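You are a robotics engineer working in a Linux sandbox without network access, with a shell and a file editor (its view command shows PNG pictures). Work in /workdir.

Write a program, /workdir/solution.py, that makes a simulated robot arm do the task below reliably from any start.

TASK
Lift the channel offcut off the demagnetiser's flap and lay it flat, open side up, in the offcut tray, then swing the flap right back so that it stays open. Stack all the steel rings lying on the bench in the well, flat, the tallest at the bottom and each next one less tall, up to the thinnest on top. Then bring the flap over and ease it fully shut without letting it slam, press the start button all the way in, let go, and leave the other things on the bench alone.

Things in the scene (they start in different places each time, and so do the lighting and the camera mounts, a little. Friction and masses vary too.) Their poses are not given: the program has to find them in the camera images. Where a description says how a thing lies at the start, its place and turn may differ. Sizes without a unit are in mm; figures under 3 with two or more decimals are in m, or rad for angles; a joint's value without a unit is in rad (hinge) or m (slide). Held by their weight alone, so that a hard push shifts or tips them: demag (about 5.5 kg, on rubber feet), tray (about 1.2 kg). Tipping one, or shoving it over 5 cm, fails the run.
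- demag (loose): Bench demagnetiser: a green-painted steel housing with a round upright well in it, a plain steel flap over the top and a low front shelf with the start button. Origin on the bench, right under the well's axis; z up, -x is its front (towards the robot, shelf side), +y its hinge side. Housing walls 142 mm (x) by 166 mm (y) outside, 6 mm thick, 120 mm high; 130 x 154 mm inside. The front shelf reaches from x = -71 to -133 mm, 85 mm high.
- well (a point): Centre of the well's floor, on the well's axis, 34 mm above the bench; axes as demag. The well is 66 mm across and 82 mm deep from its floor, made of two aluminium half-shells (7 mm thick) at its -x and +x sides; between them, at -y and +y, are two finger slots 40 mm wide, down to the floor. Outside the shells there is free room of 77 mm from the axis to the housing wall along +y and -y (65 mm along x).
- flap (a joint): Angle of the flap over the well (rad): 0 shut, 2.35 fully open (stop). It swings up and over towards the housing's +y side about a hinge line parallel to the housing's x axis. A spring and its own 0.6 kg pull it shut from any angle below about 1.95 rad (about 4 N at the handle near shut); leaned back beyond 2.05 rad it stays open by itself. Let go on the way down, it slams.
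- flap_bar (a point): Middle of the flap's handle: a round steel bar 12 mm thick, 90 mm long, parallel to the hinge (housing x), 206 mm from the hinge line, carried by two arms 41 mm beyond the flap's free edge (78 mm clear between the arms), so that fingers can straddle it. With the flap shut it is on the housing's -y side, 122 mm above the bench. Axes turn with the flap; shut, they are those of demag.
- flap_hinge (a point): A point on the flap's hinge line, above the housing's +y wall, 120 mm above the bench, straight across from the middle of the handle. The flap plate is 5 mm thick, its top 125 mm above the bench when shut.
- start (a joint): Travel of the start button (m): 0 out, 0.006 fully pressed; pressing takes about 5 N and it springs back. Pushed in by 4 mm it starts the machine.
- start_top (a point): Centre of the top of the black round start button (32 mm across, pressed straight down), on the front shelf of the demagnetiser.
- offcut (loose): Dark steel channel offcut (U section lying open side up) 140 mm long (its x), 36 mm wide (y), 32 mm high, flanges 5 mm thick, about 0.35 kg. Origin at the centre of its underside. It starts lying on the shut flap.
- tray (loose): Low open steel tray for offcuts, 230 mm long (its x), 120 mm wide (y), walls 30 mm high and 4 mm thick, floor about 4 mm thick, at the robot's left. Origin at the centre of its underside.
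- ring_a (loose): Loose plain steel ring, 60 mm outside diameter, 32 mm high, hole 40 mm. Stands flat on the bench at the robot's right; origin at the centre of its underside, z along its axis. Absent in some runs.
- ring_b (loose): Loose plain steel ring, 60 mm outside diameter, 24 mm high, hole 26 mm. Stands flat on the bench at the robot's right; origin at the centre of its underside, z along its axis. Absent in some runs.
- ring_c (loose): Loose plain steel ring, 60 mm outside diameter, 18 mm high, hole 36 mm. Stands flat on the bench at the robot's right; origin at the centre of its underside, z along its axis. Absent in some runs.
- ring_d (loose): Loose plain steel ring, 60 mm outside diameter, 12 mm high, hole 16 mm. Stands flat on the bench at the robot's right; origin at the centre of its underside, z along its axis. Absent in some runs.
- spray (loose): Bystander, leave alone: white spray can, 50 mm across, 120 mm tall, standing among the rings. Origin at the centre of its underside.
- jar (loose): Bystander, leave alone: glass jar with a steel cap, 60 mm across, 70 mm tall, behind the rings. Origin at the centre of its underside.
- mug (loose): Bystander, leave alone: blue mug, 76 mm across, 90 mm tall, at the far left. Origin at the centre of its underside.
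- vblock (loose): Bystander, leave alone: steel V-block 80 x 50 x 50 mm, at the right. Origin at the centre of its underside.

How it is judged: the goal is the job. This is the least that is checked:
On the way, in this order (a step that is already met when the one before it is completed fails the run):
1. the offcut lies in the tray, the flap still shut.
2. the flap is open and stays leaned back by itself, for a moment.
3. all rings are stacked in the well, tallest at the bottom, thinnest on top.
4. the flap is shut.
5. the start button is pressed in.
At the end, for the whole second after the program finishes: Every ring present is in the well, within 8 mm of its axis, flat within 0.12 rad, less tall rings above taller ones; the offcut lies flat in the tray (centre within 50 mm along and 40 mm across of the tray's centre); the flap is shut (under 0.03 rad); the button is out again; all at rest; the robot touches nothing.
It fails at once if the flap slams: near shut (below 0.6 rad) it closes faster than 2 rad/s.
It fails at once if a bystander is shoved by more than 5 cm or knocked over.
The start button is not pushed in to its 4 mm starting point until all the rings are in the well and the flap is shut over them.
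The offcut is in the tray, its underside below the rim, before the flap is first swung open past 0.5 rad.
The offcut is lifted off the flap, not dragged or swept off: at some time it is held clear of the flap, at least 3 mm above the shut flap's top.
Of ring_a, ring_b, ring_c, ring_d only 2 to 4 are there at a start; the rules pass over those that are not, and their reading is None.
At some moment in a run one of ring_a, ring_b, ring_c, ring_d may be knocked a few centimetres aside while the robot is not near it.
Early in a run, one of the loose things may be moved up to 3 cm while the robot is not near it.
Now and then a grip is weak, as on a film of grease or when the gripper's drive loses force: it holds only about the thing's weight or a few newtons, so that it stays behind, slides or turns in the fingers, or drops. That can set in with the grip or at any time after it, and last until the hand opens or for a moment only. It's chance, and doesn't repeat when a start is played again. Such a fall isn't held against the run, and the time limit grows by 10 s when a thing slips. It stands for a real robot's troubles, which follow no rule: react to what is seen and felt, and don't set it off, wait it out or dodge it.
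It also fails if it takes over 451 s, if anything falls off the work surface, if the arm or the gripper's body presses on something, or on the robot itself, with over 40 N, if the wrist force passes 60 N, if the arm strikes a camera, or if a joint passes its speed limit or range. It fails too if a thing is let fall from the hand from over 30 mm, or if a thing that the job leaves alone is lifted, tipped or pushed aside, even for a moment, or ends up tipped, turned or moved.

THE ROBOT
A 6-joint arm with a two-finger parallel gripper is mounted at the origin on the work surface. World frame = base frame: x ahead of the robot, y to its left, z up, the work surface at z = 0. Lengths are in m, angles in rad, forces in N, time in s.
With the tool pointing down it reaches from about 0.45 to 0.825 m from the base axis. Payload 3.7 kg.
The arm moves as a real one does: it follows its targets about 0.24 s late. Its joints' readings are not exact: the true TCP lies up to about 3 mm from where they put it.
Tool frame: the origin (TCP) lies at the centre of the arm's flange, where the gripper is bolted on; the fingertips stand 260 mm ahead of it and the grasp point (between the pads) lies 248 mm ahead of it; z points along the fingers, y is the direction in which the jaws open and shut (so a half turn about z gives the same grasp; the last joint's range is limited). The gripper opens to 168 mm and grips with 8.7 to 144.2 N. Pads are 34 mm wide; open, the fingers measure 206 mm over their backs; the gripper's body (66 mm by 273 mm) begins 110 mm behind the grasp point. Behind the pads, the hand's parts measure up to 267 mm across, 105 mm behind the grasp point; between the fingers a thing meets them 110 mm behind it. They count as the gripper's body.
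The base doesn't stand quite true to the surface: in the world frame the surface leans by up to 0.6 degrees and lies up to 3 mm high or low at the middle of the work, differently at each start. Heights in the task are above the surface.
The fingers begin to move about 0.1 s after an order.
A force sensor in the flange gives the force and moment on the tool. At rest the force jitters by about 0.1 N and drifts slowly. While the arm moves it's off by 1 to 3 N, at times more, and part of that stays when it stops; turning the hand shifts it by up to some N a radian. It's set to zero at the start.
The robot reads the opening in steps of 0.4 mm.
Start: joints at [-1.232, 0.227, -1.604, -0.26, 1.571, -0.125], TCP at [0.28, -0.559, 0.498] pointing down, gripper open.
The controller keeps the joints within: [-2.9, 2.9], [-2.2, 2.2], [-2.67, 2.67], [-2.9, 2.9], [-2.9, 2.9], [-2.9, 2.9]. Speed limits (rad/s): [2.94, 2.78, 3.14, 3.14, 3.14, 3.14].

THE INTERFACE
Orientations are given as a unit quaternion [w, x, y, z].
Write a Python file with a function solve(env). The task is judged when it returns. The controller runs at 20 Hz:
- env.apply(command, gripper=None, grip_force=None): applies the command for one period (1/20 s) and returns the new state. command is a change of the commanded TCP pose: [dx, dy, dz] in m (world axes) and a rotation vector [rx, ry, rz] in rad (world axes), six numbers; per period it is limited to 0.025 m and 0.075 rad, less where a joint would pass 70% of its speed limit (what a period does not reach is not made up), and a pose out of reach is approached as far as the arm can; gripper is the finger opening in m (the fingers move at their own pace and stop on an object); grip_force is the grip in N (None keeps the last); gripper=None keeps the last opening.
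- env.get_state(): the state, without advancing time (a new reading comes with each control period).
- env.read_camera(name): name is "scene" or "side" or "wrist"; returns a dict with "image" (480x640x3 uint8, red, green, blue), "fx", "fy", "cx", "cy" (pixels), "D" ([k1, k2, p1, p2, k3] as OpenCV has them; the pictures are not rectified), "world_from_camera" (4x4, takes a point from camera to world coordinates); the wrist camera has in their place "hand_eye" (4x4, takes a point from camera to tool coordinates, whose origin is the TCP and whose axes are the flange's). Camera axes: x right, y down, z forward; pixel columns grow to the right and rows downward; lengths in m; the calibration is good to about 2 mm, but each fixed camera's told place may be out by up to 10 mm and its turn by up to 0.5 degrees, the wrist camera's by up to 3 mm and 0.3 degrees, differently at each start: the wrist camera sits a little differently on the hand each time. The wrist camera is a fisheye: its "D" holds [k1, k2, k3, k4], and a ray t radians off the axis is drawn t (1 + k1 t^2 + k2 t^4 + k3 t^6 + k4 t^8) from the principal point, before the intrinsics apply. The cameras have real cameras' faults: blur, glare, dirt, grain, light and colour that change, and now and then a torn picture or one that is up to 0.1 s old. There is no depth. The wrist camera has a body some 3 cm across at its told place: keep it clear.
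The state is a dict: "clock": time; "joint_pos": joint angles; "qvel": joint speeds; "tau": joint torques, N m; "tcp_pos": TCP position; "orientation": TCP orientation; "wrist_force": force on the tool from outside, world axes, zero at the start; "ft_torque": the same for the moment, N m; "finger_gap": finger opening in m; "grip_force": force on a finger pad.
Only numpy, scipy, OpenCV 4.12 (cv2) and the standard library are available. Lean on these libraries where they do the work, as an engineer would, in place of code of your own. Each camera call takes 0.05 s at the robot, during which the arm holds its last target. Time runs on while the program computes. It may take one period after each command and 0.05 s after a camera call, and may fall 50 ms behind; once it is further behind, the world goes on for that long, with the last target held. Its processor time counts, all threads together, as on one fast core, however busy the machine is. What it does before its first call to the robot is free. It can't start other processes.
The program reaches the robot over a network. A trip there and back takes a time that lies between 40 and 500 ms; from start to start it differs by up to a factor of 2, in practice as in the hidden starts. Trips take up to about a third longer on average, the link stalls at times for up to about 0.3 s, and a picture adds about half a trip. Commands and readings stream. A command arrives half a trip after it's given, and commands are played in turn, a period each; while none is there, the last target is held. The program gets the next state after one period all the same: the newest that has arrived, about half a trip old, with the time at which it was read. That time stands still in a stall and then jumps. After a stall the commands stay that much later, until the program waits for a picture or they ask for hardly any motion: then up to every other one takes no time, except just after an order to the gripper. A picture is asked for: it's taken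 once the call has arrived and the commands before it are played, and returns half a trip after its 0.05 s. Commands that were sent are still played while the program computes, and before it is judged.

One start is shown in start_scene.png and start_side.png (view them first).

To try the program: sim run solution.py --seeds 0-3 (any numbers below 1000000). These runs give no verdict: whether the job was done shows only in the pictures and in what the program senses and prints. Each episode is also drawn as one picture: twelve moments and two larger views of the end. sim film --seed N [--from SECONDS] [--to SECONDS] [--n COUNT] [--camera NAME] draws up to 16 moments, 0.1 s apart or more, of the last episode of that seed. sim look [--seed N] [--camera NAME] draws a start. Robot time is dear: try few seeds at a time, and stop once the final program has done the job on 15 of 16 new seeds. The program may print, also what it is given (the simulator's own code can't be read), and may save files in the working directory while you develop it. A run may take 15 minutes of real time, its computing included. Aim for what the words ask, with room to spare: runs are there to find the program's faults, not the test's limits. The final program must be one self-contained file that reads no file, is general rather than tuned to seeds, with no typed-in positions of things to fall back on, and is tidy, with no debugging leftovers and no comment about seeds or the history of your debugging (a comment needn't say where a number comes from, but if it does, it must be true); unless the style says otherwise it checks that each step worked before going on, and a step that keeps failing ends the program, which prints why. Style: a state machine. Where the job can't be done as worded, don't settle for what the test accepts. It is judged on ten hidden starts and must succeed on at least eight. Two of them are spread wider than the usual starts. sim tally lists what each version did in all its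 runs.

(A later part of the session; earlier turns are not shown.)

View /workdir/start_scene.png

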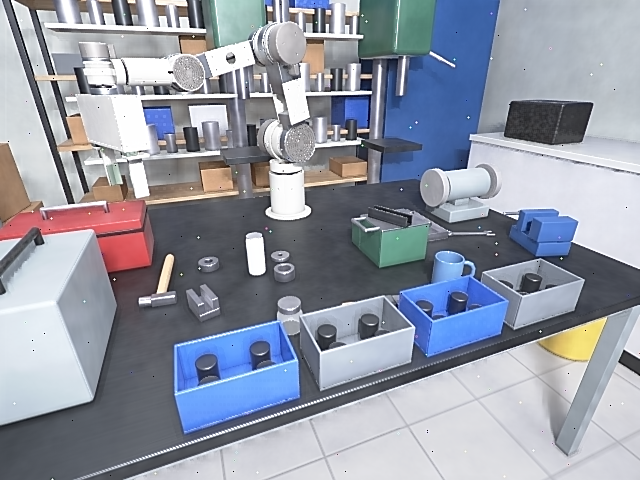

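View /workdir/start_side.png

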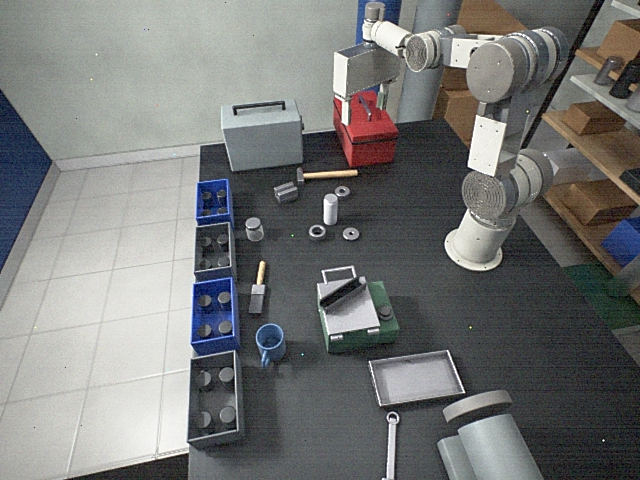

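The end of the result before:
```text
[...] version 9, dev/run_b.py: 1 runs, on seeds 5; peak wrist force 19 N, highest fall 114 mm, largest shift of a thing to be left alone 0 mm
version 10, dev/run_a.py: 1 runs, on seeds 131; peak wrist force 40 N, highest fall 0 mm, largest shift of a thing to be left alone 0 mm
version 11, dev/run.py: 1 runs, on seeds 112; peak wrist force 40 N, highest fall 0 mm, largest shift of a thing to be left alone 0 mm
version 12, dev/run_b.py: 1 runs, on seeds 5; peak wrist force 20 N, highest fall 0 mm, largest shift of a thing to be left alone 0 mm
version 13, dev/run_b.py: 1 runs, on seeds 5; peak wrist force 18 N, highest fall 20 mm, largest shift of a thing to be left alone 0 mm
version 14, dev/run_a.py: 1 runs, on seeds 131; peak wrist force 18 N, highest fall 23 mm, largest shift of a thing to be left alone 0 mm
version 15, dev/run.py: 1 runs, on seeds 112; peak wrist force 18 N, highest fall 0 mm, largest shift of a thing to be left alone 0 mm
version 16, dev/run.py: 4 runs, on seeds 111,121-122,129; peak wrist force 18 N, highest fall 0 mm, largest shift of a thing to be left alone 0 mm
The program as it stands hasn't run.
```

```bash
cd /workdir && cat -n solution.py | sed -n 283,370p
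```

```bash
cd /workdir && cat -n solution.py | sed -n 647,960p
```

```bash
cd /workdir && cat -n solution.py | sed -n 960,1300p
```

```text
   283	class Plan:
   284	    """Views redrawn from above on a level plane, and the edges they have in common there."""
   285	
   286	    def __init__(self, views, z, centre, half, cell=0.002):
   287	        self.cell = cell
   288	        xs, ys = (c + np.arange(-h, h, cell) for c, h in zip(centre[:2], np.broadcast_to(half, 2)))
   289	        self.points = np.stack([*np.meshgrid(xs, ys, indexing="ij"), np.full((len(xs), len(ys)), z)], -1)
   290	        self.signed = np.zeros((len(xs), len(ys)), np.complex64)
   291	        self.unsigned = np.zeros_like(self.signed)
   292	        self.shade = np.zeros(self.signed.shape, np.float32)
   293	        cover = np.zeros_like(self.shade)
   294	        for view in views:
   295	            uv, eye = view.project(self.points), view.position
   296	            slant = np.linalg.norm(self.points[..., :2] - eye[:2], axis=-1) / (eye[2] - z)
   297	            weight = np.clip((1.1 - slant) / 0.6, 0, 1) * (view.sample(view.free, uv) > 0)
   298	            shade = np.log(cv2.GaussianBlur(view.sample(view.grey, uv), (0, 0), 0.0015 / cell) + 15.0)
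   299	            slope = cv2.Sobel(shade, cv2.CV_32F, 0, 1) + 1j * cv2.Sobel(shade, cv2.CV_32F, 1, 0)
   300	            size = np.abs(slope) + 1e-6
   301	            strength = weight * size ** 2 / (size ** 2 + (280 * cell) ** 2)
   302	            self.signed += strength * slope / size
   303	            self.unsigned += strength * (slope / size) ** 2
   304	            self.shade += weight * shade
   305	            cover += weight
   306	        self.signed /= np.maximum(cover, 0.5)
   307	        self.unsigned /= np.maximum(cover, 0.5)
   308	        self.shade /= np.maximum(cover, 1e-3)
   309	        self.shade[cover < 1e-3] = np.median(self.shade)
   310	        self.cover = cover
   311	
   312	    def match(self, outline, yaw=0.0, signed=False):
   313	        """For each cell, how well the outline put there agrees with the edges (-1 to 1)."""
   314	        pieces = transform(planar(0, 0, 0, yaw), outline)
   315	        along = pieces[:, 1] - pieces[:, 0]
   316	        inward = 1j * np.exp(1j * np.arctan2(along[:, 1], along[:, 0]))
   317	        cells = np.round(pieces.mean(1)[:, :2] / self.cell).astype(int)
   318	        half = np.abs(cells).max(0)
   319	        kernel = np.zeros(2 * half + 1, np.complex64)
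   320	        np.add.at(kernel, tuple((cells + half).T), (inward if signed else inward ** 2) / len(cells))
   321	        field = self.signed if signed else self.unsigned
   322	        return sum(cv2.filter2D(part(field).copy(), -1, part(kernel).copy(), borderType=cv2.BORDER_CONSTANT)
   323	                   for part in (np.real, np.imag))
   324	
   325	    def match_ring(self, name):
   326	        return np.minimum(self.match(RING_EDGE, signed=True), self.match(HOLE_EDGE[name], signed=True))
   327	
   328	    def dark_channel(self, yaw):
   329	        """For each cell, how much darker a strip of the offcut's size is than what lies beside it."""
   330	        n = int(0.075 / self.cell)
   331	        grid = np.stack([*np.mgrid[-n:n + 1, -n:n + 1], np.zeros((2 * n + 1, 2 * n + 1))], -1) * self.cell
   332	        along, across, _ = np.abs(np.moveaxis(local(planar(0, 0, 0, yaw), grid), -1, 0))
   333	        inside, beside = (along < 0.070) & (across < 0.014), (along < 0.05) & (np.abs(across - 0.027) < 0.005)
   334	        return cv2.filter2D(self.shade, -1, (beside / beside.sum() - inside / inside.sum()).astype(np.float32))
   335	
   336	    def near(self, centre, radius):
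   337	        return np.linalg.norm(self.points[..., :2] - centre[:2], axis=-1) < radius
   338	
   339	    def best(self, score_at, yaws=(0.0,), allowed=True):
   340	        """The highest score in the allowed cells of the maps score_at(yaw), and the pose that has it."""
   341	        found = []
   342	        for yaw in yaws:
   343	            score = np.where(allowed, score_at(yaw), -1.0)
   344	            cell = np.unravel_index(score.argmax(), score.shape)
   345	            found.append((score[cell], *self.points[cell], yaw))
   346	        score, *pose = max(found)
   347	        return score, planar(*pose)
   348	
   349	
   350	# ---------------------------------------------------------------- finding the things
   351	# Each returns the pose of the thing's top face, or None.
   352	ALL_TURNS = np.arange(-np.pi / 2, np.pi / 2, 0.035)
   353	
   354	
   355	def find_flap(views, z, centre, half, yaws):
   356	    plan = Plan(views, z, centre, half, 0.003)
   357	    score, pose = plan.best(lambda yaw: plan.match(np.concatenate([PLATE, HANDLE]), yaw), yaws)
   358	    handle = plan.match(HANDLE, yaw_of(pose))[plan.near(pose[:3, 3], 0.004)].max()
   359	    trace("flap match", score, handle)
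   360	    return pose if score > 0.25 and handle > 0.15 else None
   361	
   362	
   363	def find_tray(views, z, centre, radius, yaws):
   364	    plan = Plan(views, z, centre, radius + 0.13, 0.003)
   365	    score, pose = plan.best(lambda yaw: plan.match(TRAY, yaw), yaws, plan.near(centre, radius))
   366	    pose, support = fit_outline(views, TRAY, pose, (0.004, 0.004, 0, 0, 0, 0.03))
   367	    trace("tray match", score, support)
   368	    return pose if score > 0.15 and support > 0.3 else None
   369	
   370
```

```text
   647	# ---------------------------------------------------------------- planning
   648	def stretch(pose):
   649	    """Distance from the shoulder to the wrist with the fingertips at pose."""
   650	    last_joint = transform(pose, (0, 0, -TIP - FLANGE_LINK))
   651	    base = np.arctan2(last_joint[1], last_joint[0]) - np.arcsin(ARM_OFFSET / np.hypot(*last_joint[:2]))
   652	    sideways = np.array([-np.sin(base), np.cos(base), 0.0])
   653	    link = np.cross(pose[:3, 2], sideways)
   654	    wrist = last_joint - WRIST_LINK * link / np.linalg.norm(link) - ARM_OFFSET * sideways
   655	    return np.linalg.norm(wrist - (0, 0, SHOULDER_Z))
   656	
   657	
   658	def handle_pose(demag, pitch, angle, depth):
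   659	    """Hand pose with the flap's handle depth inside the fingers, at that angle of the flap.
   660	
   661	    The hand leans so that one finger is under the handle and carries it without
   662	    squeezing it: the handle can slide along the pad, and the stiff arm does not fight
   663	    the hinge. As the flap rises, the hand also tips back towards the robot by pitch."""
   664	    bar = demag @ frame((0, HINGE_Y, HINGE_Z), (-angle, 0, 0)) @ frame((0, -BAR_RADIUS, 0.002))
   665	    last_roll = np.interp(pitch, (0.3, 0.65), (-0.25, 0.05))    # standing more upright also saves reach
   666	    roll = np.interp(angle, (0.6, FLAP_STOP), (0.62, last_roll))
   667	    pitch = np.interp(angle, (0.5, 1.6), (0.0, pitch))
   668	    return hand_pose(bar[:3, 3], yaw_of(demag), roll) @ frame(rotvec=(0, pitch, 0)) @ frame((0, 0, depth))
   669	
   670	
   671	def pitch_within_reach(demag):
   672	    """The least pitch with which the arm reaches the handle easily all the way over."""
   673	    for pitch in np.linspace(0, 0.65, 14):
   674	        if all(stretch(handle_pose(demag, pitch, angle, -0.035)) < EASY_STRETCH for angle in (1.6, 2.0, FLAP_STOP)):
   675	            break
   676	    return pitch
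   677	
   678	
   679	def roll_clear_of_flap(tip_z):
   680	    """The least lean that keeps the gripper's body off the open flap, fingertips at tip_z in the well."""
   681	    roll = np.linspace(0, 0.12, 25)
   682	    y = BODY_HALF[1] * np.cos(roll) - BODY_ABOVE_TIP * np.sin(roll)
   683	    z = tip_z + (BODY_HALF[1] + RING_RADIUS) * np.sin(roll) + BODY_ABOVE_TIP * np.cos(roll)
   684	    room = z - HINGE_Z - (y - HINGE_Y) * np.tan(np.pi - FLAP_STOP)
   685	    return roll[np.argmax(room > 0.012)]
   686	
   687	
   688	def grasp_yaw(views, centre, obstacles, demag):
   689	    """The turn of the hand over a ring that leaves the fingers and the body the most room.
   690	
   691	    obstacles are the known things as (points of the top, radius round them).
   692	    Edges in the pictures stand for all the other things."""
   693	    plan = Plan(views, centre[2], centre, 0.17, 0.003)
   694	    clutter = np.abs(plan.unsigned) * ~plan.near(centre, RING_RADIUS + 0.008)
   695	    housing = transform(demag @ planar(0, 0, RIM_Z), rectangle(-0.133, 0.071, -0.083, 0.083)[:, 0])
   696	    fingers = np.array([PAD_HALF, RING_OPENING / 2 + FINGER])
   697	
   698	    def cost(yaw):
   699	        hand = planar(*centre, yaw)
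   700	        cells = local(hand, plan.points)
   701	        total = 0.05 * abs(yaw - yaw_of(demag))
   702	        total += 3 * clutter[box_distance(cells, fingers) < 0.01].mean()
   703	        total += clutter[box_distance(cells, BODY_HALF) < 0.01].mean()
   704	        for tops, radius in [*obstacles, (housing, 0.0)]:
   705	            tops = local(hand, tops)
   706	            tall = np.max(tops[..., 2]) > 0.06
   707	            room = box_distance(tops, BODY_HALF if tall else fingers).min() - radius
   708	            total += np.exp(-max(room, -0.02) / 0.008) - min(room, 0) * 100
   709	            if tall and box_distance(tops - (0.03, 0, 0), (0.03, 0.03)).min() < radius:
   710	                total += 0.4    # it would hide the ring from the camera
   711	        return total
   712	
   713	    last_joint_zero = np.arctan2(centre[1], centre[0]) - np.arcsin(ARM_OFFSET / np.hypot(*centre[:2]))
   714	    return min((yaw for yaw in np.arange(-2.3, 2.0, 0.1) if abs(yaw - last_joint_zero) < 2.55), key=cost)
   715	
   716	
   717	def waypoint(start, goal, discs):
   718	    """A point in plan to carry a ring through so that it passes over none of the discs, or None."""
   719	    start, goal = start[:2], goal[:2]
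   720	    aside = np.array([goal[1] - start[1], start[0] - goal[0]]) / np.linalg.norm(goal - start)
   721	
   722	    def cost(via):
   723	        route = np.vstack([np.linspace(start, via, 20), np.linspace(via, goal, 20)])
   724	        total = np.linalg.norm(via - start) + np.linalg.norm(goal - via)
   725	        total += 20 * max(0, abs(np.linalg.norm(via) - 0.62) - 0.18)
   726	        for top, radius in discs:
   727	            room = np.linalg.norm(route - top[:2], axis=1).min() - radius - RING_RADIUS
   728	            total += (5 + 100 * top[2]) * max(0, 0.02 - room)
   729	        return total
   730	
   731	    via = min((start + along * (goal - start) + off * aside
   732	               for along in (0.15, 0.3, 0.5, 0.7) for off in np.linspace(-0.15, 0.15, 11)), key=cost)
   733	    return via if cost(via) < cost((start + goal) / 2) - 0.03 else None
   734	
   735	
   736	# ---------------------------------------------------------------- the job
   737	class State(Enum):
   738	    FIND_MACHINE = auto()
   739	    CALIBRATE = auto()
   740	    FIND_OFFCUT = auto()
   741	    GRASP_OFFCUT = auto()
   742	    PLACE_OFFCUT = auto()
   743	    CHECK_OFFCUT = auto()
   744	    OPEN_FLAP = auto()
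   745	    MEASURE_WELL = auto()
   746	    FIND_RINGS = auto()
   747	    AIM_AT_RING = auto()
   748	    GRASP_RING = auto()
   749	    CARRY_RING = auto()
   750	    INSERT_RING = auto()
   751	    SET_RING_DOWN = auto()
   752	    CHECK_STACK = auto()
   753	    TAKE_RING_OUT = auto()
   754	    CLOSE_FLAP = auto()
   755	    FIND_BUTTON = auto()
   756	    PRESS_BUTTON = auto()
   757	    DONE = auto()
   758	
   759	
   760	class Job:
   761	    """Each state is the method of its name, which returns the next state or raises Setback."""
   762	
   763	    def __init__(self, env):
   764	        self.arm = Arm(env)
   765	        self.demag = None         # pose of its origin, on the bench
   766	        self.pitch = 0.0          # of the hand at the open flap's handle
   767	        self.tray = None          # pose of its rim
   768	        self.offcut = None        # pose of its top
   769	        self.button = None        # position of its top
   770	        self.views = []           # the last survey
   771	        self.sightings = []       # views of the demagnetiser, each with its pose then
   772	        self.bystanders = []      # (position of the top, radius)
   773	        self.toolbox = []
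   774	        self.rings = {}           # name to pose of the top, for those on the bench
   775	        self.known = set()        # rings seen at any time
   776	        self.stack = []           # rings in the well, from the bottom
   777	        self.ring = None          # the one being handled
   778	        self.yaw = 0.0            # turn of the hand when taking it
   779	        self.home = None          # where its top was when it was taken
   780	        self.seated = False       # it was felt to stand on the stack
   781	        self.not_on_bench = False    # it is lost, and the bench has been searched for it
   782	
   783	    def run(self):
   784	        state, setbacks = State.FIND_MACHINE, Counter()
   785	        while state is not State.DONE:
   786	            trace(round(self.arm.state["clock"], 1), state.name)
   787	            try:
   788	                state = getattr(self, state.name.lower())()
   789	            except Setback as setback:
   790	                print(f"{state.name}: {setback}")
   791	                kind = (state, self.ring, str(setback))
   792	                setbacks[kind] += 1
   793	                if setbacks[kind] >= TRIES:
   794	                    print(f"Stopped: {state.name} keeps failing: {setback}")
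   795	                    return
   796	                state = setback.resume or state
   797	        print("Done:", ", ".join(self.stack), "stacked, flap shut, start button pressed")
   798	
   799	    # ---- shared steps
   800	    @property
   801	    def bench(self):
   802	        return self.demag[2, 3]
   803	
   804	    def over_demag(self, x, y, z, turn=0.0, roll=0.0):
   805	        return hand_pose(transform(self.demag, (x, y, z)), yaw_of(self.demag) + turn, roll)
   806	
   807	    def over_tray(self, z):
   808	        """The hand with its body along the tray, where it needs no room beside it, and the camera to the right."""
   809	        return hand_pose((*self.tray[:2, 3], self.bench + z), yaw_of(self.tray) - np.pi / 2)
   810	
   811	    def at_handle(self, angle, depth):
   812	        return handle_pose(self.demag, self.pitch, angle, depth)
   813	
   814	    def holds(self, width):
   815	        return abs(self.arm.gap - width) < 0.008
   816	
   817	    def fit_flap(self, views):
   818	        """Updates the demagnetiser's pose from its flap; False unless the flap is seen to be shut."""
   819	        flap = self.demag @ planar(0, 0, FLAP_TOP)
   820	        found = find_flap(views, flap[2, 3], flap[:3, 3], 0.2, yaw_of(flap) + np.linspace(-0.35, 0.35, 21))
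   821	        if found is None:
   822	            return False
   823	        found, support = fit_outline(views, PLATE, found, (0.004, 0.004, 0.0007, 0.03, 0, 0.03))
   824	        trace("flap", support, 1000 * local(flap, found[:3, 3]), found[2, 1])
   825	        if support < 0.45 or abs(found[2, 1]) > 0.04:
   826	            return False
   827	        self.demag = planar(*found[:2, 3], found[2, 3] - FLAP_TOP, yaw_of(found))
   828	        return True
   829	
   830	    def fit_well(self, views, outline, sigma):
   831	        """Updates the demagnetiser's pose from the tops of the well's shells; False if they are not seen."""
   832	        top, support = fit_outline(views, outline, self.demag @ planar(0, 0, SHELL_TOP), sigma, True, (4, 2, 1.5))
   833	        trace("well", support, 1000 * local(self.demag, top[:3, 3]), yaw_of(top) - yaw_of(self.demag))
   834	        if support > 0.5:
   835	            self.demag = top @ planar(0, 0, -SHELL_TOP)
   836	        return support > 0.5
   837	
   838	    def look_into_well(self):
   839	        self.arm.rise_to(self.bench + 0.15)
   840	        return self.arm.look_from(self.over_demag(-0.05, 0, 0.15))
   841	
   842	    def swing(self, start, stop, depth):
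   843	        """Takes the straddled handle from one angle to the other; on resistance, back again (False)."""
   844	        arm, tare = self.arm, self.arm.force
   845	        path = [self.at_handle(angle, depth(angle)) for angle in start + (stop - start) * eased(8.0)]
   846	        for i, pose in enumerate(path):
   847	            arm.step(pose)
   848	            if np.linalg.norm(arm.force - tare) > 32:
   849	                for earlier in path[i::-1]:
   850	                    arm.step(earlier)
   851	                arm.settle(0.001)
   852	                return False
   853	        arm.settle(0.001)
   854	        return True
   855	
   856	    def straddle(self, angle, opening, depth):
   857	        arm = self.arm
   858	        arm.jaws(opening, wait=False)
   859	        arm.move(self.at_handle(angle, -0.03))
   860	        arm.jaws(opening)
   861	        arm.glide(self.at_handle(angle, -0.008), 0.08)
   862	        if not arm.glide(self.at_handle(angle, depth), 0.025, limit=10):
   863	            arm.glide(self.at_handle(angle, -0.03), 0.08)
   864	            raise Setback("a finger met something on its way round the handle")
   865	        arm.jaws(0.016)
   866	
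   867	    def leave_handle(self, angle, opening):
   868	        self.arm.jaws(opening)
   869	        self.arm.glide(self.at_handle(angle, -0.035), 0.07)
   870	
   871	    def lower(self, rest, width, height, grasp, margin):
   872	        """Lowers the held thing to where it stands with the hand at rest; True if it was felt to land.
   873	
   874	        Should it slip out, the fingers would close above it and come down on it, so
   875	        they pass the height of its top, known to within margin, slowly."""
   876	        arm, z, top = self.arm, rest[2, 3], height - grasp
   877	        tare = arm.force
   878	        free = arm.glide(shifted(rest, (0, 0, top + margin)), 0.05, limit=12)
   879	        if free and self.holds(width):
   880	            free = not arm.creep(z + top - margin, 0.0012, 7, tare)
   881	        if free and self.holds(width) and top - margin > 0.008:
   882	            free = arm.glide(shifted(rest, (0, 0, 0.004)), 0.03, limit=10)
   883	        if free and self.holds(width):
   884	            free = not arm.creep(z - min(0.6 * grasp - 0.0005, 0.006), 0.0015, 7, tare)
   885	        if not free:
   886	            arm.settle(0.001)
   887	        trace("lowered", not free, 1000 * (arm.pose[2, 3] - z), arm.gap)
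   888	        return not free and self.holds(width)
   889	
   890	    def ring_in_hand(self, view, if_gone):
   891	        """Pose of the held ring's top; raises Setback if it is gone or has moved in the fingers."""
   892	        if not self.holds(2 * RING_RADIUS):
   893	            raise Setback("the ring slipped out of the fingers", if_gone)
   894	        proud = RING_HEIGHT[self.ring] - RING_GRASP[self.ring]
   895	        gripped = view.tool @ frame((0, 0, TIP - proud), (np.pi, 0, 0))
   896	        top, support = fit_outline([view], RING[self.ring], gripped, (0.002, 0.001, 0.003, 0, 0.1, 0), True)
   897	        offset = local(gripped, top[:3, 3])
   898	        lean = np.arccos(min(1.0, top[:3, 2] @ gripped[:3, 2]))
   899	        trace("in hand", support, 1000 * offset, lean, self.arm.gap)
   900	        if support < 0.3 or abs(offset[0]) > 0.003 or abs(offset[2]) > 0.004 or lean > 0.15:
   901	            raise Setback("the ring has moved in the fingers", State.SET_RING_DOWN)
   902	        return top
   903	
   904	    def neighbours(self):
   905	        return self.bystanders + [(top[:3, 3], RING_RADIUS) for name, top in self.rings.items() if name != self.ring]
   906	
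   907	    # ---- states
   908	    def find_machine(self):
   909	        self.arm.rise_to(0.23)
   910	        self.views = [self.arm.look_from(hand_pose((x, y, 0.28), 0.0)) for x, y in ((0.48, 0.03), (0.46, 0.32))]
   911	        flap = find_flap(self.views, FLAP_TOP, (0.62, 0.12), (0.34, 0.38), np.arange(-1.0, 1.0, 0.035))
   912	        self.tray = find_tray(self.views, TRAY_RIM, (0.5, 0.38), 0.25, ALL_TURNS)
   913	        if flap is None or self.tray is None:
   914	            raise Setback("the demagnetiser or the tray is not to be seen")
   915	        self.demag = flap @ planar(0, 0, -FLAP_TOP)
   916	        return State.CALIBRATE
   917	
   918	    def calibrate(self):
   919	        views = [self.arm.look_from(self.over_demag(-0.04 * np.cos(turn), -0.04 * np.sin(turn), 0.2, turn))
   920	                 for turn in (np.pi / 2, 0.0, -np.pi / 2)]
   921	        flap = find_flap(views, FLAP_TOP, self.demag[:3, 3], 0.2, yaw_of(self.demag) + np.linspace(-0.35, 0.35, 21))
   922	        if flap is None:
   923	            raise Setback("the flap is not where it was seen", State.FIND_MACHINE)
   924	        hand_eye, flap, support = calibrate(views, views + self.views, flap)
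   925	        if support < 0.55 or np.linalg.norm(hand_eye[:3, 3] - self.arm.hand_eye[:3, 3]) > 0.008:
   926	            raise Setback("the views of the flap do not agree", State.FIND_MACHINE)
   927	        self.arm.hand_eye[:] = hand_eye
   928	        self.demag = flap @ planar(0, 0, -FLAP_TOP)
   929	        self.sightings = [(view, self.demag) for view in views]
   930	        self.offcut = find_offcut(views, flap[2, 3], flap[:3, 3], 0.07)
   931	        return State.FIND_OFFCUT if self.offcut is None else State.GRASP_OFFCUT
   932	
   933	    def find_offcut(self):
   934	        arm = self.arm
   935	        arm.rise_to(self.bench + 0.2)
   936	        arm.jaws(OFFCUT_OPENING, wait=False)
   937	        view = arm.look_from(self.over_demag(0, 0.06, 0.2, -np.pi / 2))
   938	        self.fit_flap([view])
   939	        self.offcut = find_offcut([view], self.bench + FLAP_TOP, self.demag[:3, 3], 0.08)
   940	        if self.offcut is None:
   941	            raise Setback("the offcut is not lying on the flap", State.CHECK_OFFCUT)
   942	        return State.GRASP_OFFCUT
   943	
   944	    def grasp_offcut(self):
   945	        """Takes the offcut by its ends."""
   946	        arm, flap = self.arm, self.bench + FLAP_TOP
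   947	
   948	        def across(offcut, z):
   949	            return hand_pose((*offcut[:2, 3], z), nearest_half_turn(yaw_of(offcut) + np.pi / 2, -0.8))
   950	
   951	        arm.jaws(OFFCUT_OPENING, wait=False)
   952	        view = arm.look_from(across(self.offcut, flap + 0.055) @ frame((-0.07, 0, 0)))
   953	        offcut = find_offcut([view], flap, self.offcut[:3, 3], 0.04)
   954	        if offcut is None:
   955	            raise Setback("the offcut is not where it was seen", State.FIND_OFFCUT)
   956	        arm.move(across(offcut, flap + 0.045), tolerance=0.002)
   957	        if not arm.glide(across(offcut, flap + OFFCUT_GRASP), 0.05, limit=10):
   958	            raise Setback("a finger met something on its way down", State.FIND_OFFCUT)
   959	        arm.settle()
   960	        arm.jaws(0.0)
```

```text
   960	        arm.jaws(0.0)
   961	        if not self.holds(OFFCUT_LENGTH):
   962	            arm.jaws(OFFCUT_OPENING)
   963	            raise Setback("the fingers did not close on the offcut", State.FIND_OFFCUT)
   964	        arm.move(shifted(arm.target, (0, 0, OFFCUT_HEIGHT)), 0.06, 0.001)
   965	        if not self.holds(OFFCUT_LENGTH):
   966	            raise Setback("the offcut slipped out of the fingers", State.FIND_OFFCUT)
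   967	        return State.PLACE_OFFCUT
   968	
   969	    def place_offcut(self):
   970	        arm = self.arm
   971	        above_rim = TRAY_RIM + OFFCUT_GRASP + 0.02
   972	
   973	        def check_held():
   974	            if not self.holds(OFFCUT_LENGTH):
   975	                raise Setback("the offcut slipped out of the fingers", State.CHECK_OFFCUT)
   976	
   977	        arm.glide(self.over_tray(arm.target[2, 3] - self.bench), 0.3)
   978	        check_held()
   979	        arm.glide(self.over_tray(above_rim), 0.15, limit=15)
   980	        arm.settle()
   981	        check_held()
   982	        tray = find_tray([arm.look()], self.bench + TRAY_RIM, self.tray[:3, 3], 0.042,
   983	                         yaw_of(self.tray) + np.linspace(-0.28, 0.28, 17))
   984	        if tray is None:
   985	            view = arm.look_from(self.over_tray(above_rim + 0.08))
   986	            tray = find_tray([view], self.bench + TRAY_RIM, self.tray[:3, 3], 0.05, ALL_TURNS)
   987	        if tray is None:
   988	            raise Setback("the tray is not to be seen")
   989	        trace("tray", 1000 * local(self.tray, tray[:3, 3]))
   990	        self.tray = tray
   991	        arm.glide(self.over_tray(above_rim), 0.15)
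   992	        rest = self.over_tray(TRAY_FLOOR + OFFCUT_GRASP)
   993	        self.lower(rest, OFFCUT_LENGTH, OFFCUT_HEIGHT, OFFCUT_GRASP, 0.0035)
   994	        check_held()
   995	        if arm.target[2, 3] > rest[2, 3] + 0.02:
   996	            arm.rise_to(self.bench + above_rim)
   997	            raise Setback("the offcut met something above the tray's floor")
   998	        arm.jaws(OFFCUT_LENGTH + 0.012)
   999	        return State.CHECK_OFFCUT
  1000	
  1001	    def check_offcut(self):
  1002	        arm = self.arm
  1003	        arm.rise_to(self.bench + 0.23)
  1004	        arm.jaws(0.12, wait=False)
  1005	        view = arm.look_from(hand_pose((*self.tray[:2, 3], self.bench + 0.23), yaw_of(self.tray)))
  1006	        offcut = find_offcut([view], self.bench + TRAY_FLOOR, self.tray[:3, 3], 0.055)
  1007	        if offcut is None or box_distance(local(self.tray, offcut[:3, 3]), (0.045, 0.036)) > 0:
  1008	            raise Setback("the offcut is not lying flat in the tray", State.FIND_OFFCUT)
  1009	        return State.OPEN_FLAP
  1010	
  1011	    def open_flap(self):
  1012	        arm = self.arm
  1013	        arm.rise_to(self.bench + 0.18)
  1014	        arm.jaws(0.1, wait=False)
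  1015	        if not self.fit_flap([arm.look_from(self.over_demag(-0.05, 0, 0.18))]):
  1016	            raise Setback("the shut flap is not to be seen")
  1017	        self.pitch = pitch_within_reach(self.demag)
  1018	        trace('pitch', self.pitch)
  1019	        self.straddle(0.0, 0.022, 0.019)
  1020	        # Drawing back a little at first keeps the handle from wedging on the sloping pad.
  1021	        if not self.swing(0.0, FLAP_STOP - 0.01, lambda angle: np.interp(angle, (0, 0.35, 0.9), (0.019, 0.016, 0.020))):
  1022	            self.leave_handle(0.0, 0.022)
  1023	            raise Setback("the flap resists")
  1024	        self.leave_handle(FLAP_STOP, 0.028)
  1025	        arm.glide(self.over_demag(-0.04, 0.04, 0.31))
  1026	        return State.MEASURE_WELL
  1027	
  1028	    def measure_well(self):
  1029	        self.arm.jaws(RING_OPENING, wait=False)
  1030	        view = self.look_into_well()
  1031	        if self.fit_well([view], SHELLS, (0.004, 0.004, 0.001, 0, 0, 0.01)):
  1032	            return State.FIND_RINGS
  1033	        raise Setback("the well is not open to view", State.OPEN_FLAP if self.fit_flap([view]) else None)
  1034	
  1035	    def find_rings(self):
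  1036	        arm = self.arm
  1037	        arm.rise_to(self.bench + 0.15)
  1038	        arm.jaws(RING_OPENING, wait=False)
  1039	        first = min(-0.08, np.arctan2(self.demag[1, 3], self.demag[0, 3]) - 0.2)
  1040	        self.views = [arm.look_from(hand_pose((0.47 * np.cos(a), 0.47 * np.sin(a), 0.22), a))
  1041	                      for a in np.linspace(first, -0.86, 3)]
  1042	        region = (self.bench, (0.52, -0.25), (0.34, 0.45))
  1043	        wanted = [name for name in RING if name not in self.stack]
  1044	        self.rings = find_rings(self.views, *region, wanted)
  1045	        self.known |= set(self.rings)
  1046	        missing = sorted(self.known - set(self.rings) - set(self.stack))
  1047	        self.not_on_bench = self.ring in missing and self.home is not None
  1048	        if missing:
  1049	            raise Setback(f"{missing[0]} is not to be seen on the bench",
  1050	                          State.CHECK_STACK if self.not_on_bench else None)
  1051	        if len(self.known) < 2:
  1052	            raise Setback("fewer than two rings are to be seen")
  1053	        if not self.rings:
  1054	            return State.CLOSE_FLAP
  1055	        if self.stack and max(map(RING_HEIGHT.get, self.rings)) > RING_HEIGHT[self.stack[-1]]:
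  1056	            raise Setback("a ring on the bench is taller than the top one in the well")
  1057	        self.bystanders = find_bystanders(self.views, *region, self.rings)
  1058	        self.toolbox = find_toolbox(self.views, *region)
  1059	        return State.AIM_AT_RING
  1060	
  1061	    def aim_at_ring(self):
  1062	        """Looks again, from above it, at the tallest ring left and those near it: one may have been knocked."""
  1063	        arm = self.arm
  1064	        self.ring = max(self.rings, key=RING_HEIGHT.get)
  1065	        top = self.rings[self.ring][:3, 3]
  1066	        self.yaw = grasp_yaw(self.views, top, self.neighbours() + self.toolbox, self.demag)
  1067	        arm.rise_to(self.bench + 0.15)
  1068	        arm.jaws(RING_OPENING)
  1069	        view = arm.look_from(hand_pose((*top[:2], self.bench + 0.15), self.yaw))
  1070	        knocked = False
  1071	        for name, before in self.rings.items():
  1072	            if np.linalg.norm(before[:3, 3] - top) > 0.16:
  1073	                continue
  1074	            now, score = find_ring([view], name, before[:3, 3], 0.07 if name != self.ring else 0.035)
  1075	            if now is not None and score > 0.7:
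  1076	                knocked |= np.linalg.norm(now[:3, 3] - before[:3, 3]) > 0.005
  1077	                self.rings[name] = now
  1078	            elif name == self.ring and (now is None or np.linalg.norm(now[:3, 3] - top) > 0.005):
  1079	                raise Setback("the ring is not where it was seen", State.FIND_RINGS)
  1080	        if knocked:
  1081	            top = self.rings[self.ring][:3, 3]
  1082	            self.yaw = grasp_yaw([*self.views, view], top, self.neighbours() + self.toolbox, self.demag)
  1083	            arm.move(hand_pose((*top[:2], self.bench + 0.15), self.yaw), tolerance=0.002)
  1084	        return State.GRASP_RING
  1085	
  1086	    def grasp_ring(self):
  1087	        arm, name, yaw = self.arm, self.ring, self.yaw
  1088	        top = self.rings[name][:3, 3]
  1089	        underside = top[2] - RING_HEIGHT[name]
  1090	        view = arm.look_from(hand_pose((*top[:2], underside + 0.055), yaw), 0.2)
  1091	        found, score = find_ring([view], name, top, 0.008)
  1092	        if score < 0.3:
  1093	            raise Setback("the ring is not where it was seen", State.FIND_RINGS)
  1094	        if found is not None:    # else it is partly hidden, and the earlier look is the better one
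  1095	            self.rings[name] = found
  1096	        top = self.home = self.rings[name][:3, 3]
  1097	        grasp_z = underside + RING_GRASP[name]
  1098	        clear_z = max(grasp_z, underside + 0.0065)
  1099	        if not arm.glide(hand_pose((*top[:2], clear_z), yaw), 0.06, limit=10):
  1100	            raise Setback("a finger met something on its way down", State.FIND_RINGS)
  1101	        arm.settle()
  1102	        if grasp_z < clear_z and arm.creep(grasp_z, 0.0007, 5, arm.mean_force()):
  1103	            arm.move(shifted(arm.target, (0, 0, RING_GRASP[name])), 0.05)
  1104	        arm.jaws(0.0)
  1105	        if not self.holds(2 * RING_RADIUS):
  1106	            arm.jaws(RING_OPENING)
  1107	            raise Setback("the fingers did not close on the ring", State.FIND_RINGS)
  1108	        return State.CARRY_RING
  1109	
  1110	    def carry_ring(self):
  1111	        arm = self.arm
  1112	        height = CARRY_Z + RING_GRASP[self.ring]
  1113	        lifted = shifted(arm.target, (0, 0, self.bench + height - arm.target[2, 3]))
  1114	        self.ring_in_hand(arm.look_from(lifted, 0.15), State.AIM_AT_RING)
  1115	        via = waypoint(lifted[:3, 3], self.demag[:3, 3], self.neighbours())
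  1116	        if via is not None:
  1117	            arm.glide(hand_pose((*via, lifted[2, 3]), (yaw_of(lifted) + yaw_of(self.demag)) / 2), 0.25)
  1118	        return State.INSERT_RING
  1119	
  1120	    def insert_ring(self):
  1121	        arm, name = self.arm, self.ring
  1122	        grasp, floor = RING_GRASP[name], WELL_FLOOR + sum(map(RING_HEIGHT.get, self.stack))
  1123	        roll = roll_clear_of_flap(floor + grasp)
  1124	        arm.rise_to(self.bench + CARRY_Z + grasp)
  1125	        view = arm.look_from(self.over_demag(0, 0, CARRY_Z + grasp, roll=roll), 0.3)
  1126	        top = self.ring_in_hand(view, State.CHECK_STACK)
  1127	        if not self.fit_well([view], FRONT_SHELL, (0.003, 0.003, 0, 0, 0, 0)):
  1128	            raise Setback("the well is not to be seen past the ring", State.SET_RING_DOWN)
  1129	        # Ring and fingers each have 3 mm of room, so the point between their middles goes on the axis.
  1130	        tips = transform(view.tool, (0, 0, TIP))
  1131	        x, y, _ = local(self.demag, transform(top, (0, 0, -RING_HEIGHT[name] / 2))) - local(self.demag, tips)
  1132	        tips_above_ring = grasp + RING_RADIUS * np.sin(roll)
  1133	
  1134	        def lowered(underside):
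  1135	            return self.over_demag(-x / 2, -y, underside + tips_above_ring, roll=roll)
  1136	
  1137	        tare = arm.force
  1138	        if (not arm.glide(lowered(SHELL_TOP + 0.004), 0.06, limit=10) or
  1139	                arm.creep(lowered(SHELL_TOP - 0.006)[2, 3], 0.004, 7, tare)):
  1140	            raise Setback("the ring caught on the top of the well")
  1141	        rest = lowered(floor)
  1142	        landed = self.holds(2 * RING_RADIUS) and self.lower(
  1143	            rest, 2 * RING_RADIUS, RING_HEIGHT[name] - RING_RADIUS * np.sin(roll), grasp, 0.0015 + 0.015 * roll)
  1144	        height = arm.target[2, 3] - rest[2, 3]
  1145	        if self.holds(2 * RING_RADIUS) and height > RING_HEIGHT[name] - grasp + 0.005:
  1146	            raise Setback("the ring stuck on its way down the well")
  1147	        self.seated = landed and height < 0.005
  1148	        if self.holds(2 * RING_RADIUS):
  1149	            arm.jaws(0.072)
  1150	        arm.rise_to(self.bench + 0.15, 0.12)
  1151	        return State.CHECK_STACK
  1152	
  1153	    def set_ring_down(self):
  1154	        """Puts a ring that sits badly in the fingers back where it was taken from."""
  1155	        arm, name, top = self.arm, self.ring, self.home
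  1156	        rest = hand_pose(top + (0, 0, RING_GRASP[name] - RING_HEIGHT[name]), self.yaw)
  1157	        arm.rise_to(self.bench + CARRY_Z + RING_GRASP[name])
  1158	        arm.move(hand_pose((*top[:2], arm.target[2, 3]), self.yaw), 0.25, 0.002)
  1159	        if self.holds(2 * RING_RADIUS) and arm.glide(hand_pose((*top[:2], top[2] + 0.04), self.yaw), 0.15, limit=12):
  1160	            self.lower(rest, 2 * RING_RADIUS, RING_HEIGHT[name], RING_GRASP[name], 0.002)
  1161	        if self.holds(2 * RING_RADIUS):
  1162	            arm.jaws(RING_OPENING)
  1163	        arm.rise_to(self.bench + 0.15)
  1164	        self.rings[name] = planar(*top)
  1165	        return State.AIM_AT_RING
  1166	
  1167	    def check_stack(self):
  1168	        name = self.ring
  1169	        self.arm.rise_to(self.bench + 0.15)
  1170	        self.arm.jaws(RING_OPENING, wait=False)
  1171	        view = self.look_into_well()
  1172	        floor = transform(self.demag, (0, 0, WELL_FLOOR + sum(map(RING_HEIGHT.get, self.stack))))
  1173	        expected = floor + (0, 0, RING_HEIGHT[name])
  1174	        top, score = find_ring([view], name, expected, 0.007, 0.008)
  1175	        below, score_below = find_ring([view], self.stack[-1], floor, 0.007) if self.stack else (None, 0.0)
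  1176	        uncovered = below is not None and score_below > score
  1177	        # Its rounded edge makes a ring in the dark well look a few mm lower than it is.
  1178	        seen = top is not None and not uncovered and -0.009 < top[2, 3] - expected[2] < 0.004
  1179	        if not (seen or self.seated):
  1180	            raise Setback("the ring is not lying flat on the stack",
  1181	                          State.TAKE_RING_OUT if self.not_on_bench else State.FIND_RINGS)
  1182	        self.stack.append(name)
  1183	        self.rings.pop(name, None)
  1184	        self.ring = self.home = None
  1185	        self.seated = self.not_on_bench = False
  1186	        if len(self.stack) == len(RING):
  1187	            return State.CLOSE_FLAP
  1188	        return State.AIM_AT_RING if self.rings else State.FIND_RINGS
  1189	
  1190	    def take_ring_out(self):
  1191	        """Grips a ring that lies askew in the well through the finger slots, and lifts it out."""
  1192	        arm, name = self.arm, self.ring
  1193	        z = WELL_FLOOR + sum(map(RING_HEIGHT.get, self.stack)) + RING_GRASP[name]
  1194	        roll = roll_clear_of_flap(z)
  1195	        self.not_on_bench = False
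  1196	        arm.jaws(0.084)
  1197	        arm.move(self.over_demag(0, 0, RIM_Z + 0.015, roll=roll))
  1198	        if not arm.glide(self.over_demag(0, 0, z + RING_RADIUS * np.sin(roll), roll=roll), 0.015, limit=6):
  1199	            raise Setback("a finger met something in the slots", State.CHECK_STACK)
  1200	        arm.settle()
  1201	        arm.jaws(0.0)
  1202	        if not self.holds(2 * RING_RADIUS):
  1203	            arm.jaws(0.072)
  1204	            raise Setback("the ring is not in the well, or stands on its edge there", State.FIND_RINGS)
  1205	        arm.move(self.over_demag(0, 0, CARRY_Z + 0.02, roll=roll), 0.05, 0.002)
  1206	        if not self.holds(2 * RING_RADIUS):
  1207	            raise Setback("the ring slipped out of the fingers", State.CHECK_STACK)
  1208	        return State.SET_RING_DOWN
  1209	
  1210	    def close_flap(self):
  1211	        arm = self.arm
  1212	        arm.rise_to(self.bench + 0.18)
  1213	        arm.glide(self.over_demag(-0.04, 0, 0.31))
  1214	        self.straddle(FLAP_STOP, 0.028, 0.020)
  1215	        if not self.swing(FLAP_STOP, 0.0, lambda angle: np.interp(angle, (0, 0.35), (0.019, 0.021))):
  1216	            self.leave_handle(FLAP_STOP, 0.028)
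  1217	            arm.rise_to(self.bench + 0.31)
  1218	            raise Setback("the flap resists")
  1219	        self.leave_handle(0.0, 0.022)
  1220	        return State.FIND_BUTTON
  1221	
  1222	    def find_button(self):
  1223	        arm = self.arm
  1224	        arm.jaws(0.1, wait=False)
  1225	        arm.rise_to(self.bench + 0.16)
  1226	        view = arm.look_from(self.over_demag(-0.07, 0, 0.16))
  1227	        if self.fit_well([view], SHELLS, (0.004, 0.004, 0, 0, 0, 0)):
  1228	            raise Setback("the flap has stayed open", State.CLOSE_FLAP)
  1229	        if not self.fit_flap([view]):
  1230	            raise Setback("the flap is not seen to be fully shut")
  1231	        button = find_button(self.sightings)
  1232	        if button is None:
  1233	            self.sightings = [(arm.look_from(self.over_demag(-0.07, -0.05 * side, 0.22, side * np.pi / 2)), self.demag)
  1234	                              for side in (-1, 1)]
  1235	            raise Setback("the button is not to be seen")
  1236	        self.button = transform(self.demag, button)
  1237	        return State.PRESS_BUTTON
  1238	
  1239	    def press_button(self):
  1240	        arm, top = self.arm, self.button[2]
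  1241	        yaw = yaw_of(self.demag)
  1242	        arm.jaws(0.0, wait=False)
  1243	        arm.glide(hand_pose((*self.button[:2], self.bench + 0.15), yaw))
  1244	        arm.jaws(0.0)
  1245	        arm.move(hand_pose((*self.button[:2], top + 0.005), yaw), 0.08)
  1246	        tare, stop = arm.mean_force(), top - BUTTON_TRAVEL
  1247	        # The button's spring needs 5 N; twice that is its end stop.
  1248	        stopped = arm.creep(stop + 0.004, 0.0015, 10, tare) or arm.creep(stop - 0.004, 0.0005, 10, tare)
  1249	        pressed = stopped and arm.pose[2, 3] < stop + 0.003
  1250	        trace("press", stopped, 1000 * (arm.pose[2, 3] - stop))
  1251	        arm.move(hand_pose((*self.button[:2], self.bench + 0.16), yaw), 0.08, 0.002)
  1252	        if not pressed:
  1253	            raise Setback("the button's end stop was not felt", State.FIND_BUTTON)
  1254	        return State.DONE
  1255	
  1256	
  1257	def trace(*items):
  1258	    print("  ", *[round(float(i), 3) if isinstance(i, (float, np.floating)) else i for i in items])
  1259	
  1260	
  1261	def solve(env):
  1262	    Job(env).run()
```

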